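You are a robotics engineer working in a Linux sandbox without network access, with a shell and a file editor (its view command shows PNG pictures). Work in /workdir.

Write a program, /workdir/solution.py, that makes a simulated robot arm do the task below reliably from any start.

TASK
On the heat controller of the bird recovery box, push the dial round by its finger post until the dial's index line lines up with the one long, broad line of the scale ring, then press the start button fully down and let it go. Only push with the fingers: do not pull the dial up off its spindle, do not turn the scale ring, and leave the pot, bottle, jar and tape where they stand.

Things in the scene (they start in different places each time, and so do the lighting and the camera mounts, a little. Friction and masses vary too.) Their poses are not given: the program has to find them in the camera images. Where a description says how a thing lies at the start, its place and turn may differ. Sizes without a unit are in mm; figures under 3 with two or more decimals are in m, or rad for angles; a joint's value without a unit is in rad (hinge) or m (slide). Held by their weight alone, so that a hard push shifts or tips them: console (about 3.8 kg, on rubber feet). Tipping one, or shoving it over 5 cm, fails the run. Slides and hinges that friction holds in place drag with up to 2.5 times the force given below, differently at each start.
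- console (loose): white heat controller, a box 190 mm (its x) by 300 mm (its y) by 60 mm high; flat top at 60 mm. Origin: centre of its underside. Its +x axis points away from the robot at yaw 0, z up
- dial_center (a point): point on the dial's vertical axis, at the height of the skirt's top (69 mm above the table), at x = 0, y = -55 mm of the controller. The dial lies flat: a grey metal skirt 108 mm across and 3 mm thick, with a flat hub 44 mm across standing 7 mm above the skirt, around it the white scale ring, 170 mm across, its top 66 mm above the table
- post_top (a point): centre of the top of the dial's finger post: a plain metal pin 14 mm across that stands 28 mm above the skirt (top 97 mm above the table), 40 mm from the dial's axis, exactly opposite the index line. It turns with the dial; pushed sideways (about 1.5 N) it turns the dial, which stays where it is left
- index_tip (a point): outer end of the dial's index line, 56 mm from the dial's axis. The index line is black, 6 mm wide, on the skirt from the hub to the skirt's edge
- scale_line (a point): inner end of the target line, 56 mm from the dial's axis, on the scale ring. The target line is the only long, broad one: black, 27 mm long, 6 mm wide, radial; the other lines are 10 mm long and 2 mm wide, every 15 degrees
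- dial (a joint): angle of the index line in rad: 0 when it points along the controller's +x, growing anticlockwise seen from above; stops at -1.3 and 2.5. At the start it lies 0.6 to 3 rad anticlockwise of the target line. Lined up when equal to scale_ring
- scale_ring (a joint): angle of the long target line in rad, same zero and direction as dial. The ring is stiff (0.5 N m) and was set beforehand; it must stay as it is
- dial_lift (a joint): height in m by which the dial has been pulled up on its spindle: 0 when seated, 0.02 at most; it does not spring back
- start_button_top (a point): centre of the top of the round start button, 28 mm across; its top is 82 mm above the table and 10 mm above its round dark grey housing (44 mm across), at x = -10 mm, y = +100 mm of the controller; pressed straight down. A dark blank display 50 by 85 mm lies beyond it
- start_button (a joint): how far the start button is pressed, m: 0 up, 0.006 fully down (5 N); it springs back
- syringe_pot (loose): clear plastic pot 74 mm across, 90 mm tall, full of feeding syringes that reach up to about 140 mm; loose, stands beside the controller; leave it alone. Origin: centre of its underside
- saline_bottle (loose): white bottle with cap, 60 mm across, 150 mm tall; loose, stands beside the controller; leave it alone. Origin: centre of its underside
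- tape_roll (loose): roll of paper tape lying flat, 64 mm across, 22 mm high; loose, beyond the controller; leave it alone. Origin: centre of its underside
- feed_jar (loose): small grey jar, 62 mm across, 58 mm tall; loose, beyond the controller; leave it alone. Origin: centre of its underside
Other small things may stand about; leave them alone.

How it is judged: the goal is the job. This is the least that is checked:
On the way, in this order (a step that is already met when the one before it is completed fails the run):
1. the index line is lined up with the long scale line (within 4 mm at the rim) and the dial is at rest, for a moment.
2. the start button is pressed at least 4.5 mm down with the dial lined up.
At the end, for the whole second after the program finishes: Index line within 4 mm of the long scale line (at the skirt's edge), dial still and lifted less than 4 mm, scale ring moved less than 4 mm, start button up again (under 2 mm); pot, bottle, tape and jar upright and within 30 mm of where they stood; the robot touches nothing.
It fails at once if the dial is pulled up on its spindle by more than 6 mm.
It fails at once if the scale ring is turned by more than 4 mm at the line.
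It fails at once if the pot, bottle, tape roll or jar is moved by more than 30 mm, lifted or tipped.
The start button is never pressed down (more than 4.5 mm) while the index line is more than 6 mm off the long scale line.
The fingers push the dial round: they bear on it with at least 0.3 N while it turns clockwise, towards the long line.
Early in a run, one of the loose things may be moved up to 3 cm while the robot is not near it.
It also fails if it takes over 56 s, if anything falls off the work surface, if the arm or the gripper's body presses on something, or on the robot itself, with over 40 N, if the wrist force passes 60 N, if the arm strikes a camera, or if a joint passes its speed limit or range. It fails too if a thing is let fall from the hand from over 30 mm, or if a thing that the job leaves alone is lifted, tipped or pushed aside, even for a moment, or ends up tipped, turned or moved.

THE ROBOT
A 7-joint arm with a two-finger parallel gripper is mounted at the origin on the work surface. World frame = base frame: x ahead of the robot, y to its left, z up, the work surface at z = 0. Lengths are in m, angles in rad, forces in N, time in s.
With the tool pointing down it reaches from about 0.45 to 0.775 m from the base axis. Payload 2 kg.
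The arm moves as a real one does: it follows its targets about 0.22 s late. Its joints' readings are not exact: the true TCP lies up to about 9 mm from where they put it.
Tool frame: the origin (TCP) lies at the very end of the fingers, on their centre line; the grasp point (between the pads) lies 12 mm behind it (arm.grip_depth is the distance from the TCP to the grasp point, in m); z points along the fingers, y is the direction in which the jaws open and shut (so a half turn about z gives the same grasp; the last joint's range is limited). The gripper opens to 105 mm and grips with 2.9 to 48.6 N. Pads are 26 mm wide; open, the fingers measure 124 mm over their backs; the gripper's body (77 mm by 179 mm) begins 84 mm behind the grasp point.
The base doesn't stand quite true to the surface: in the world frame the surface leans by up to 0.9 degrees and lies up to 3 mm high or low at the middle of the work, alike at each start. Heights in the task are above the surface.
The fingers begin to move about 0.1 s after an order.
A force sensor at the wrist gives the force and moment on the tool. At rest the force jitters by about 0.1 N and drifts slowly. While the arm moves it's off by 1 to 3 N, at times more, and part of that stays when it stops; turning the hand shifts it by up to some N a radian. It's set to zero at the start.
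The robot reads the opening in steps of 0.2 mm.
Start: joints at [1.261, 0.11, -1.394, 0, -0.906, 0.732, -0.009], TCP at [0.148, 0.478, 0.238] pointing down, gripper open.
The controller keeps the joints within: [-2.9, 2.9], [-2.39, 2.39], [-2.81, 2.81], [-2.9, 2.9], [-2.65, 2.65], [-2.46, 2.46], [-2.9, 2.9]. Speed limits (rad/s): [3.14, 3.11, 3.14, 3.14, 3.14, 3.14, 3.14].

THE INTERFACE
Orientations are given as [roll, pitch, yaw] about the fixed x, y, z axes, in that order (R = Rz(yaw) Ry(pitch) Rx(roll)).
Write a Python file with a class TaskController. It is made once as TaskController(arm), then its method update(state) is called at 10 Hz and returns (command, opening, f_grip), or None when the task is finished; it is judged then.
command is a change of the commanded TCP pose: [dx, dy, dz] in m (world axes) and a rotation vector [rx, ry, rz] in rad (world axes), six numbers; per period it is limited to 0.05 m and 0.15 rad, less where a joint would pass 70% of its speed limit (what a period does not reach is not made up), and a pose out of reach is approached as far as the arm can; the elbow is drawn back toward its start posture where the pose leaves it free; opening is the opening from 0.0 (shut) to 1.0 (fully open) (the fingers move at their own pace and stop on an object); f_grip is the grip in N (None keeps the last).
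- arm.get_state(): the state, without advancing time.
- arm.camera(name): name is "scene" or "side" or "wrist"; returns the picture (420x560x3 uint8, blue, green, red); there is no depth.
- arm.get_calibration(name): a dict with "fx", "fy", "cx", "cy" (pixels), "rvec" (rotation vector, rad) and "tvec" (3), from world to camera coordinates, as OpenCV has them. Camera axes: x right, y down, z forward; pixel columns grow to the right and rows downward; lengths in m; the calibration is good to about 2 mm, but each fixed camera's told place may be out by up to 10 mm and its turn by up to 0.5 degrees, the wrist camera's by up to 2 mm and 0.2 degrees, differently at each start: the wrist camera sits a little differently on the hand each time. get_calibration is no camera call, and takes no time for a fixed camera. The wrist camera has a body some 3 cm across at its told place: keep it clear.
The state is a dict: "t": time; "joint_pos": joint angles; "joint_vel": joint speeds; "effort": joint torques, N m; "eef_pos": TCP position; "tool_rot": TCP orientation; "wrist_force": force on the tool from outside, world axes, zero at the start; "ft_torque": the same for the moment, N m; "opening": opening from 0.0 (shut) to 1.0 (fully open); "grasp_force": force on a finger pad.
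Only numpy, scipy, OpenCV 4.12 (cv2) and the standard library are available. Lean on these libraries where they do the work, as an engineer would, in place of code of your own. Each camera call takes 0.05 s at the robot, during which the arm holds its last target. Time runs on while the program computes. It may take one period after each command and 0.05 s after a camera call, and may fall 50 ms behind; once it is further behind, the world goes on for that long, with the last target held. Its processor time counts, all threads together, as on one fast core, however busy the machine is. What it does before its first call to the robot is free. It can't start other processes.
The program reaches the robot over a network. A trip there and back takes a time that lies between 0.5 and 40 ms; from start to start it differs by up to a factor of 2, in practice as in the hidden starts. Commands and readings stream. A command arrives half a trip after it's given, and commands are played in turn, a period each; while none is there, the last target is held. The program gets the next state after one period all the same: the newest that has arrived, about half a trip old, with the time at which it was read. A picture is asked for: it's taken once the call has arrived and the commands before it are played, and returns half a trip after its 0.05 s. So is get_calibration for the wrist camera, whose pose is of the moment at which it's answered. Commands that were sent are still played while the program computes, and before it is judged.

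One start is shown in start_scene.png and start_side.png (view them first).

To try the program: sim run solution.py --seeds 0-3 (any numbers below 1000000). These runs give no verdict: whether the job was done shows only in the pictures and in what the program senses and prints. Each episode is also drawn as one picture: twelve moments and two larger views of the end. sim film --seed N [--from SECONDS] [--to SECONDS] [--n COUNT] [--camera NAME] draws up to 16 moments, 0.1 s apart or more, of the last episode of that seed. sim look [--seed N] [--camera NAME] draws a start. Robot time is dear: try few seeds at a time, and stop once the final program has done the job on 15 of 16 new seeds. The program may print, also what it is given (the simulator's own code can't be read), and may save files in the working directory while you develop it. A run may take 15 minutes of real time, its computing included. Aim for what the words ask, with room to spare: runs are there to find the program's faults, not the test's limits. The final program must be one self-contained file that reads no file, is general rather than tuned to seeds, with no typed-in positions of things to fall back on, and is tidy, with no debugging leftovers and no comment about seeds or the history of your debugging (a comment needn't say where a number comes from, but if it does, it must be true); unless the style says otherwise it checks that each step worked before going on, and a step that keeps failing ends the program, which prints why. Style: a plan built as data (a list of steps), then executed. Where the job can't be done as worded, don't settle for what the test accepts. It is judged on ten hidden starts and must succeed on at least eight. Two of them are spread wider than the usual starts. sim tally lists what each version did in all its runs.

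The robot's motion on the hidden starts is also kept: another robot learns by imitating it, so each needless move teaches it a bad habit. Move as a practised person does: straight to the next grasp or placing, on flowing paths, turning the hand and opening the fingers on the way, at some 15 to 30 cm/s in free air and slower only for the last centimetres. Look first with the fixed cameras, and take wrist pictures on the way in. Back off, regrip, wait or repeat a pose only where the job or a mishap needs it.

View /workdir/start_scene.png

View /workdir/start_side.png

```bash
cd /workdir; ls -la; sim --help; sim run --help; sim look --help; sim film --help; nproc; python3 -V
```

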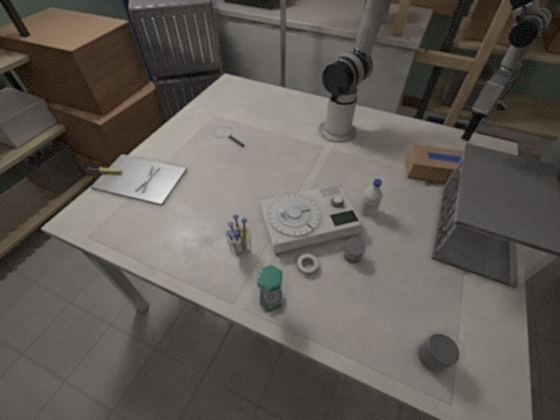

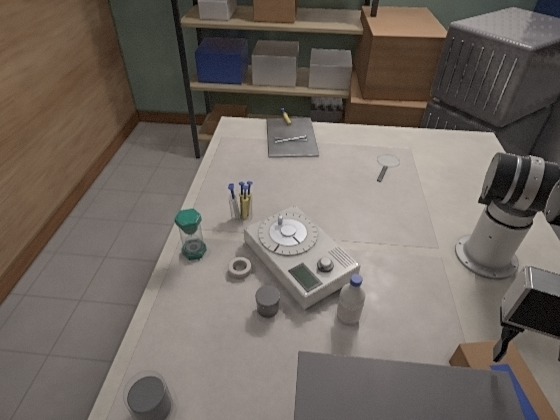

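```text
total 640
drwxr-xr-x  3 agent agent   4096 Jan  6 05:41 .
drwxr-xr-x 23 root  root    4096 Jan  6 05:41 ..
drwxr-xr-x  2 agent agent   4096 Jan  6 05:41 pics
-rw-r--r--  1 agent agent 333515 Jan  1  1970 start_scene.png
-rw-r--r--  1 agent agent 303431 Jan  1  1970 start_side.png
usage: sim [-h] {run,look,film,tally} ...

positional arguments:
  {run,look,film,tally}

options:
  -h, --help            show this help message and exit
usage: sim run [-h] [--seeds SEEDS] [--film] program

positional arguments:
  program

options:
  -h, --help     show this help message and exit
  --seeds SEEDS
  --film
usage: sim look [-h] [--seed SEED] [--camera CAMERA]

options:
  -h, --help       show this help message and exit
  --seed SEED
  --camera CAMERA
usage: sim film [-h] [--seed SEED] [--from START] [--to STOP] [--n N]
                [--camera CAMERA]

options:
  -h, --help       show this help message and exit
  --seed SEED
  --from START
  --to STOP
  --n N
  --camera CAMERA
4
Python 3.13.15
```

```bash
cd /workdir; ls pics; for s in 0 1 2; do sim look --seed $s; done; sim look --seed 0 --camera wrist; ls pics; python3 -c "import cv2,scipy,numpy;print(cv2.__version__,scipy.__version__,numpy.__version__)"; pip list 2>/dev/null
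```

```text
picture: /workdir/pics/look_1.png
picture: /workdir/pics/look_2.png
picture: /workdir/pics/look_3.png
picture: /workdir/pics/look_4.png
look_1.png
look_2.png
look_3.png
look_4.png
4.12.0 1.16.1 2.3.5
```

View /workdir/pics/look_1.png

View /workdir/pics/look_2.png

View /workdir/pics/look_4.png

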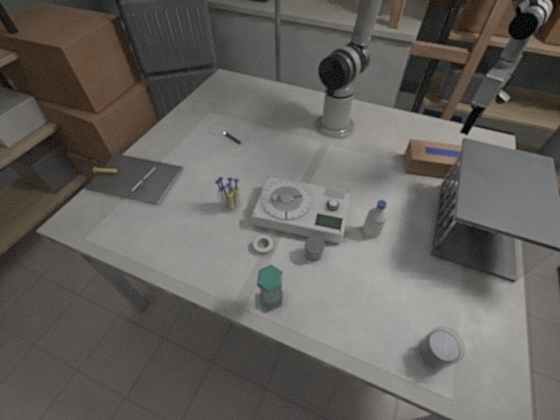

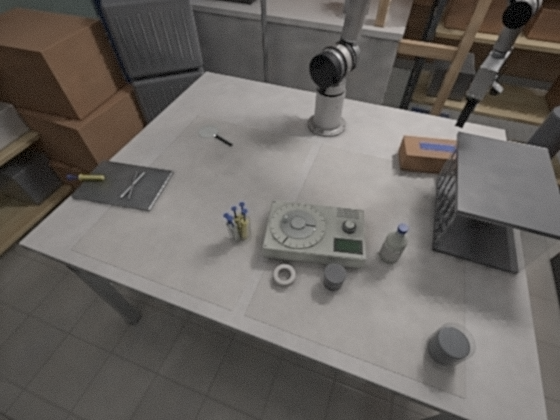

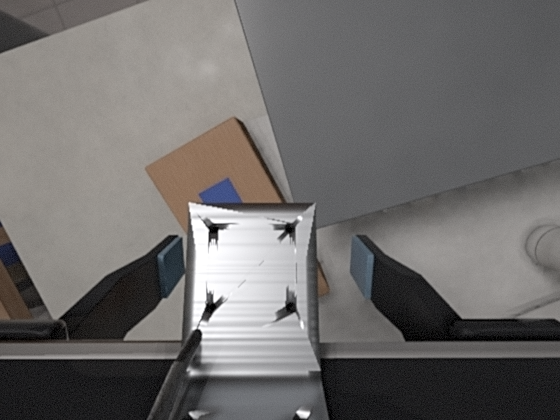

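```bash
cd /workdir; mkdir -p data; cat > probe0.py <<'E'
import numpy as np, cv2, pickle, os, time
class TaskController:
    def __init__(s, arm):
        s.arm=arm
    def update(s, st):
        d={'st':st}
        for c in ('scene','side','wrist'):
            d[c]=(s.arm.camera(c), s.arm.get_calibration(c))
        n=len([f for f in os.listdir('/workdir/data') if f.startswith('p0')])
        pickle.dump(d,open(f'/workdir/data/p0_{time.time_ns()}_{os.getpid()}.pkl','wb'))
        print(st, [d[c][1] for c in ('scene','side','wrist')], s.arm.grip_depth, [a for a in dir(s.arm) if a[0]!='_'])
        return None
E
sim run probe0.py --seeds 0-1; ls data pics
```

```text
seed 0: ran (1.46 s)
  peaks (forces smoothed over 0.04 s; joint_speed as a share of its limit): {'wrist_N': 0.02, 'joint_speed': 0.0}
  printed:
    {'t': 0.0, 'joint_pos': array([ 1.26109436e+00,  1.10657748e-01, -1.39455402e+00,  7.15392976e-05,
           -9.06100938e-01,  7.31695469e-01, -8.89686479e-03]), 'joint_vel': array([-0.00219964, -0.0011376 , -0.00279447,  0.0002044 ,  0.0008441 ,
            0.00321151,  0.00031784]), 'effort': array([ 5.72781118e-02, -2.09972779e+01,  2.05395394e+01, -5.15972836e-01,
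            1.44945573e+00,  4.75156800e-03,  4.34701151e-02]), 'eef_pos': array([0.14802141, 0.47729967, 0.23787609]), 'tool_rot': array([ 3.14150868e+00, -1.41483113e-03, -1.87159663e+00]), 'wrist_force': array([0., 0., 0.]), 'ft_torque': array([-0.00257486, -0.00166552, -0.003873  ]), 'grasp_force': 0.0, 'opening': 0.9994295493439819} [{'fx': 306.2059668062361, 'fy': 306.2059668062361, 'cx': 282.6693124629837, 'cy': 210.41851857886726, 'rvec': array([ 1.4689531 ,  2.22190147, -0.77392895]), 'tvec': array([ 0.22634751, -0.37495081,  1.38846303])}, {'fx': 387.0705107281668, 'fy': 387.0705107281668, 'cx': 277.3974478569816, 'cy': 211.97023897331118, 'rvec': array([ 0.1519011 , -2.83727057,  1.27476498]), 'tvec': array([0.5979565 , 0.11070165, 1.14650112])}, {'fx': 296.47406936204175, 'fy': 296.47406936204175, 'cx': 275.35097140769886, 'cy': 213.11298835280343, 'rvec': array([-2.88171293,  0.43660814,  0.05153433]), 'tvec': array([-0.00566024,  0.4573556 ,  0.53332007])}] 0.0115 ['IKError', 'camera', 'get_calibration', 'get_state', 'grip_depth']
seed 1: ran (1.45 s)
  peaks (forces smoothed over 0.04 s; joint_speed as a share of its limit): {'wrist_N': 0.02, 'joint_speed': 0.0}
  printed:
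    {'t': 0.0, 'joint_pos': array([ 1.26109651e+00,  1.10659725e-01, -1.39455703e+00,  6.93927288e-05,
           -9.06100329e-01,  7.31701173e-01, -8.90112729e-03]), 'joint_vel': array([-0.00184815, -0.00024496,  0.00179132,  0.00228376,  0.00114581,
            0.00138703,  0.00100646]), 'effort': array([  0.06362927, -20.95001927,  20.5622583 ,  -0.45971673,
             1.49155311,   0.02290219,   0.04273017]), 'eef_pos': array([0.14802036, 0.47729702, 0.23787379]), 'tool_rot': array([ 3.14151072e+00, -1.42492812e-03, -1.87159036e+00]), 'wrist_force': array([0., 0., 0.]), 'ft_torque': array([ 0.00382191, -0.00874436,  0.00258711]), 'grasp_force': 0.0, 'opening': 0.9994295493439819} [{'fx': 306.2059668062361, 'fy': 306.2059668062361, 'cx': 282.6693124629837, 'cy': 210.41851857886726, 'rvec': array([ 1.51141784,  2.17328505, -0.77109077]), 'tvec': array([ 0.1953992 , -0.39290487,  1.36326105])}, {'fx': 387.0705107281668, 'fy': 387.0705107281668, 'cx': 277.3974478569816, 'cy': 211.97023897331118, 'rvec': array([ 0.08194324, -2.82903405,  1.26031267]), 'tvec': array([0.59924268, 0.07825748, 1.16934136])}, {'fx': 296.47406936204175, 'fy': 296.47406936204175, 'cx': 275.35097140769886, 'cy': 213.11298835280343, 'rvec': array([-2.88171281,  0.43660764,  0.05153434]), 'tvec': array([-0.0056601 ,  0.45735552,  0.53331985])}] 0.0115 ['IKError', 'camera', 'get_calibration', 'get_state', 'grip_depth']
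2 run
data:
p0_1799214146188446223_1127.pkl
p0_1799214146215422633_1126.pkl

pics:
look_1.png
look_2.png
look_3.png
look_4.png
```

```bash
cd /workdir; sim run probe0.py --seeds 2-13 | grep seed; cat > v.py <<'E'
import pickle,glob,cv2,numpy as np
from scipy.spatial.transform import Rotation as Ro
fs=sorted(glob.glob('data/p0*'))
def rect(im,c,z,x0=0.3,x1=0.9,y0=-0.35,y1=0.35,r=0.002):
    X,Y=np.meshgrid(np.arange(x0,x1,r),np.arange(y1,y0,-r))
    P=np.stack([X,Y,0*X+z],-1)@cv2.Rodrigues(c['rvec'])[0].T+c['tvec']
    return cv2.remap(im,(c['fx']*P[...,0]/P[...,2]+c['cx']).astype('f'),(c['fy']*P[...,1]/P[...,2]+c['cy']).astype('f'),cv2.INTER_CUBIC)
for cam in ('scene','side'):
    t=[rect(*pickle.load(open(f,'rb'))[cam],0.066) for f in fs]
    t+= [0*t[0]]*(15-len(t))
    cv2.imwrite(f'pics/r_{cam}.png',np.vstack([np.hstack(t[i:i+5]) for i in (0,5,10)]))
d=pickle.load(open(fs[0],'rb'))
for cam in ('scene','side','wrist'):
    c=d[cam][1];R=cv2.Rodrigues(c['rvec'])[0];print(cam,-R.T@c['tvec'])
Rt=Ro.from_euler('xyz',d['st']['tool_rot']).as_matrix()
print(Rt.T@(-R.T@c['tvec']-d['st']['eef_pos']));print(Rt.T@R.T)
E
python3 v.py
```

View /workdir/pics/r_side.png

View /workdir/pics/r_scene.png

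```text
seed 2: ran (1.45 s)
seed 3: ran (1.46 s)
seed 4: ran (1.46 s)
seed 5: ran (1.46 s)
seed 6: ran (1.46 s)
seed 7: ran (1.46 s)
seed 8: ran (1.46 s)
seed 9: ran (1.46 s)
seed 10: ran (1.46 s)
seed 11: ran (1.45 s)
seed 12: ran (1.46 s)
seed 13: ran (1.46 s)
scene [1.15962577 0.22184705 0.81060948]
side [0.52871263 0.85423138 0.85048631]
wrist [0.17363919 0.53936279 0.41541952]
[-0.06661637 -0.00606526 -0.17764134]
[[ 3.67644607e-05  9.74156221e-01  2.25875309e-01]
 [-9.99999692e-01 -1.41284315e-04  7.72096096e-04]
 [ 7.84054854e-04 -2.25875267e-01  9.74155916e-01]]
```

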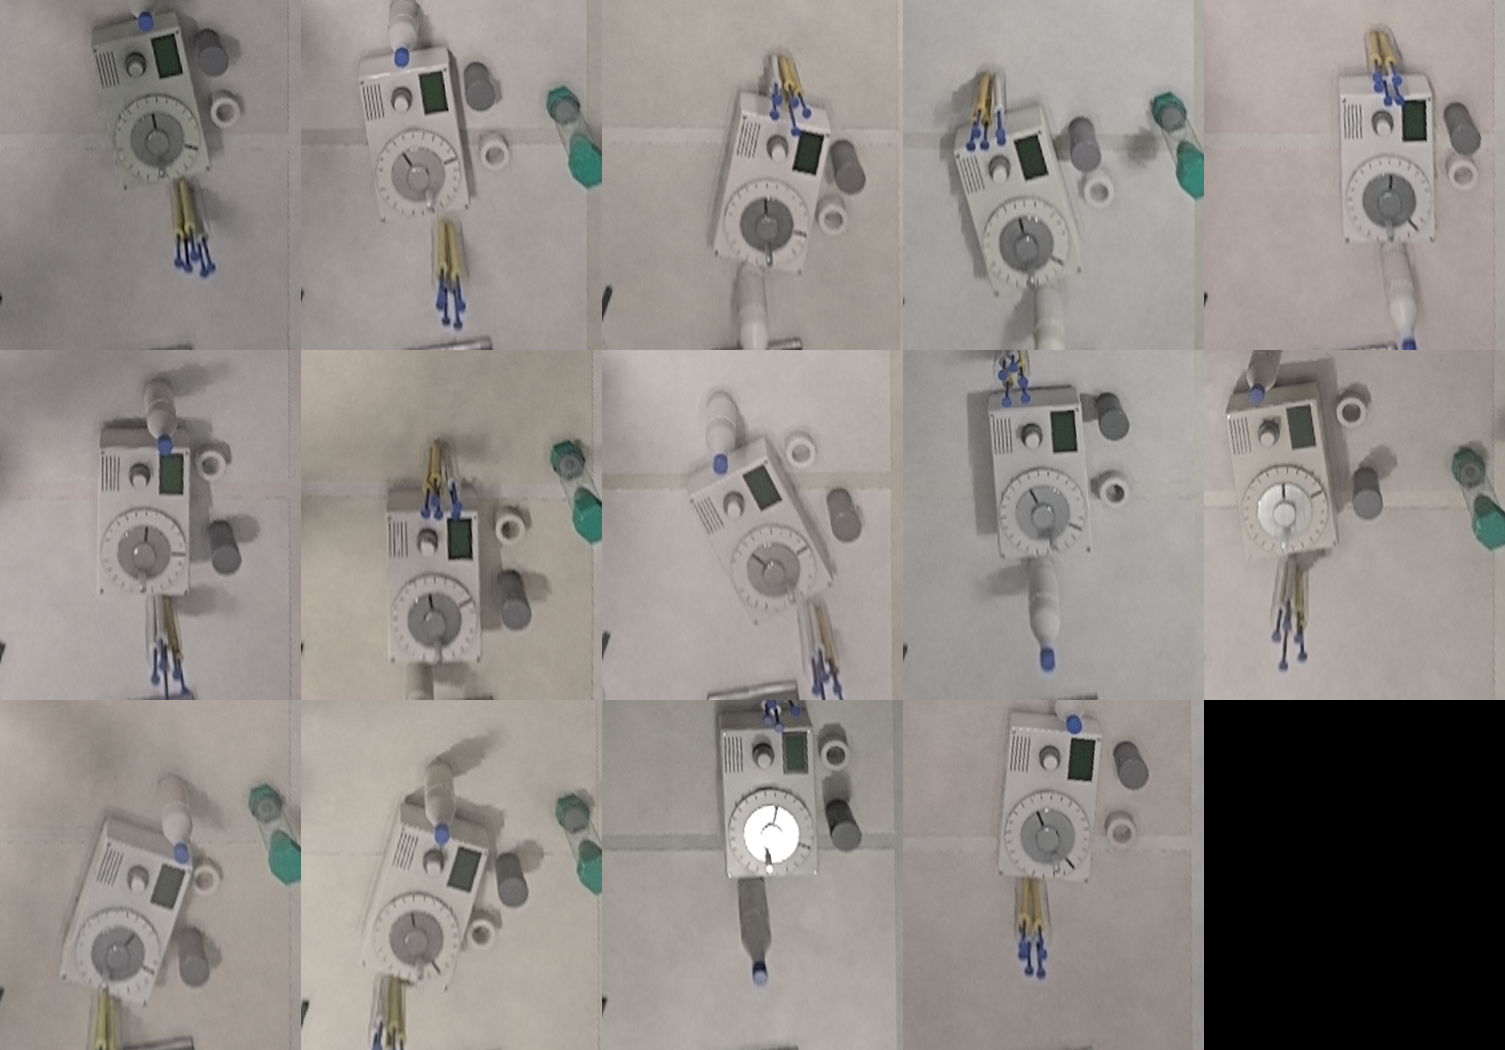

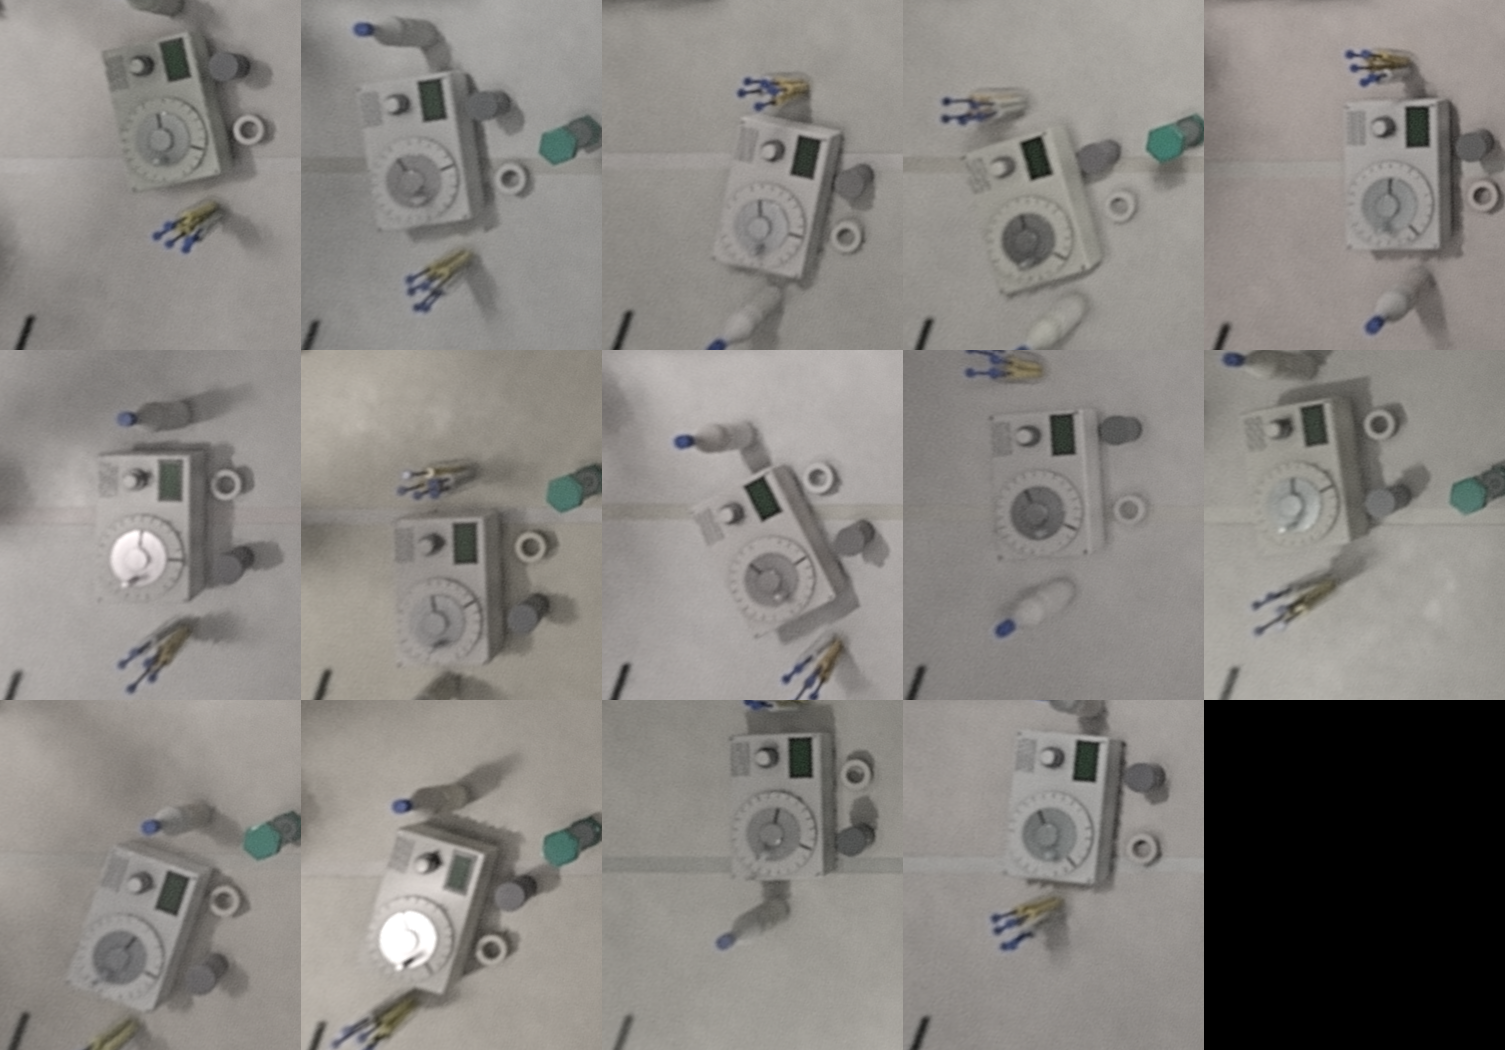

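```bash
cd /workdir; cat > v2.py <<'E'
import pickle,glob,cv2,numpy as np
fs=sorted(glob.glob('data/p0*'))
d=pickle.load(open(fs[1],'rb'))
print(d['scene'][1])
def ray(c,u,v):
    R=cv2.Rodrigues(c['rvec'])[0];return -R.T@c['tvec'],R.T@np.array([(u-c['cx'])/c['fx'],(v-c['cy'])/c['fy'],1])
def tri(rs):
    A=0;b=0
    for o,v in rs:
        v=v/np.linalg.norm(v);M=np.eye(3)-np.outer(v,v);A=A+M;b=b+M@o
    p=np.linalg.solve(A,b);return p,[np.linalg.norm(np.cross(p-o,v/np.linalg.norm(v))) for o,v in rs]
p,e=tri([ray(d['scene'][1],463,140),ray(d['wrist'][1],297,232)]);print(p,e)
o,v=ray(d['scene'][1],455,213);print(o+v*(p[2]-o[2])/v[2])
cv2.imwrite('pics/a.png',np.vstack([np.hstack([pickle.load(open(f,'rb'))['wrist'][0][::2,::2] for f in fs[i:i+4]]) for i in (0,4,8)]))
cv2.imwrite('pics/b.png',np.vstack([np.hstack([pickle.load(open(f,'rb'))['scene'][0][:300,280:] for f in fs[i:i+4]]) for i in (0,4,8)]))
E
python3 v2.py
```

View /workdir/pics/a.png

View /workdir/pics/b.png

```text
{'fx': 306.2059668062361, 'fy': 306.2059668062361, 'cx': 282.6693124629837, 'cy': 210.41851857886726, 'rvec': array([ 1.4689531 ,  2.22190147, -0.77392895]), 'tvec': array([ 0.22634751, -0.37495081,  1.38846303])}
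[0.17029597 0.47491413 0.20510048] [np.float64(0.0008426808813299988), np.float64(0.000842680881329932)]
[0.50641579 0.47207303 0.20510048]
```

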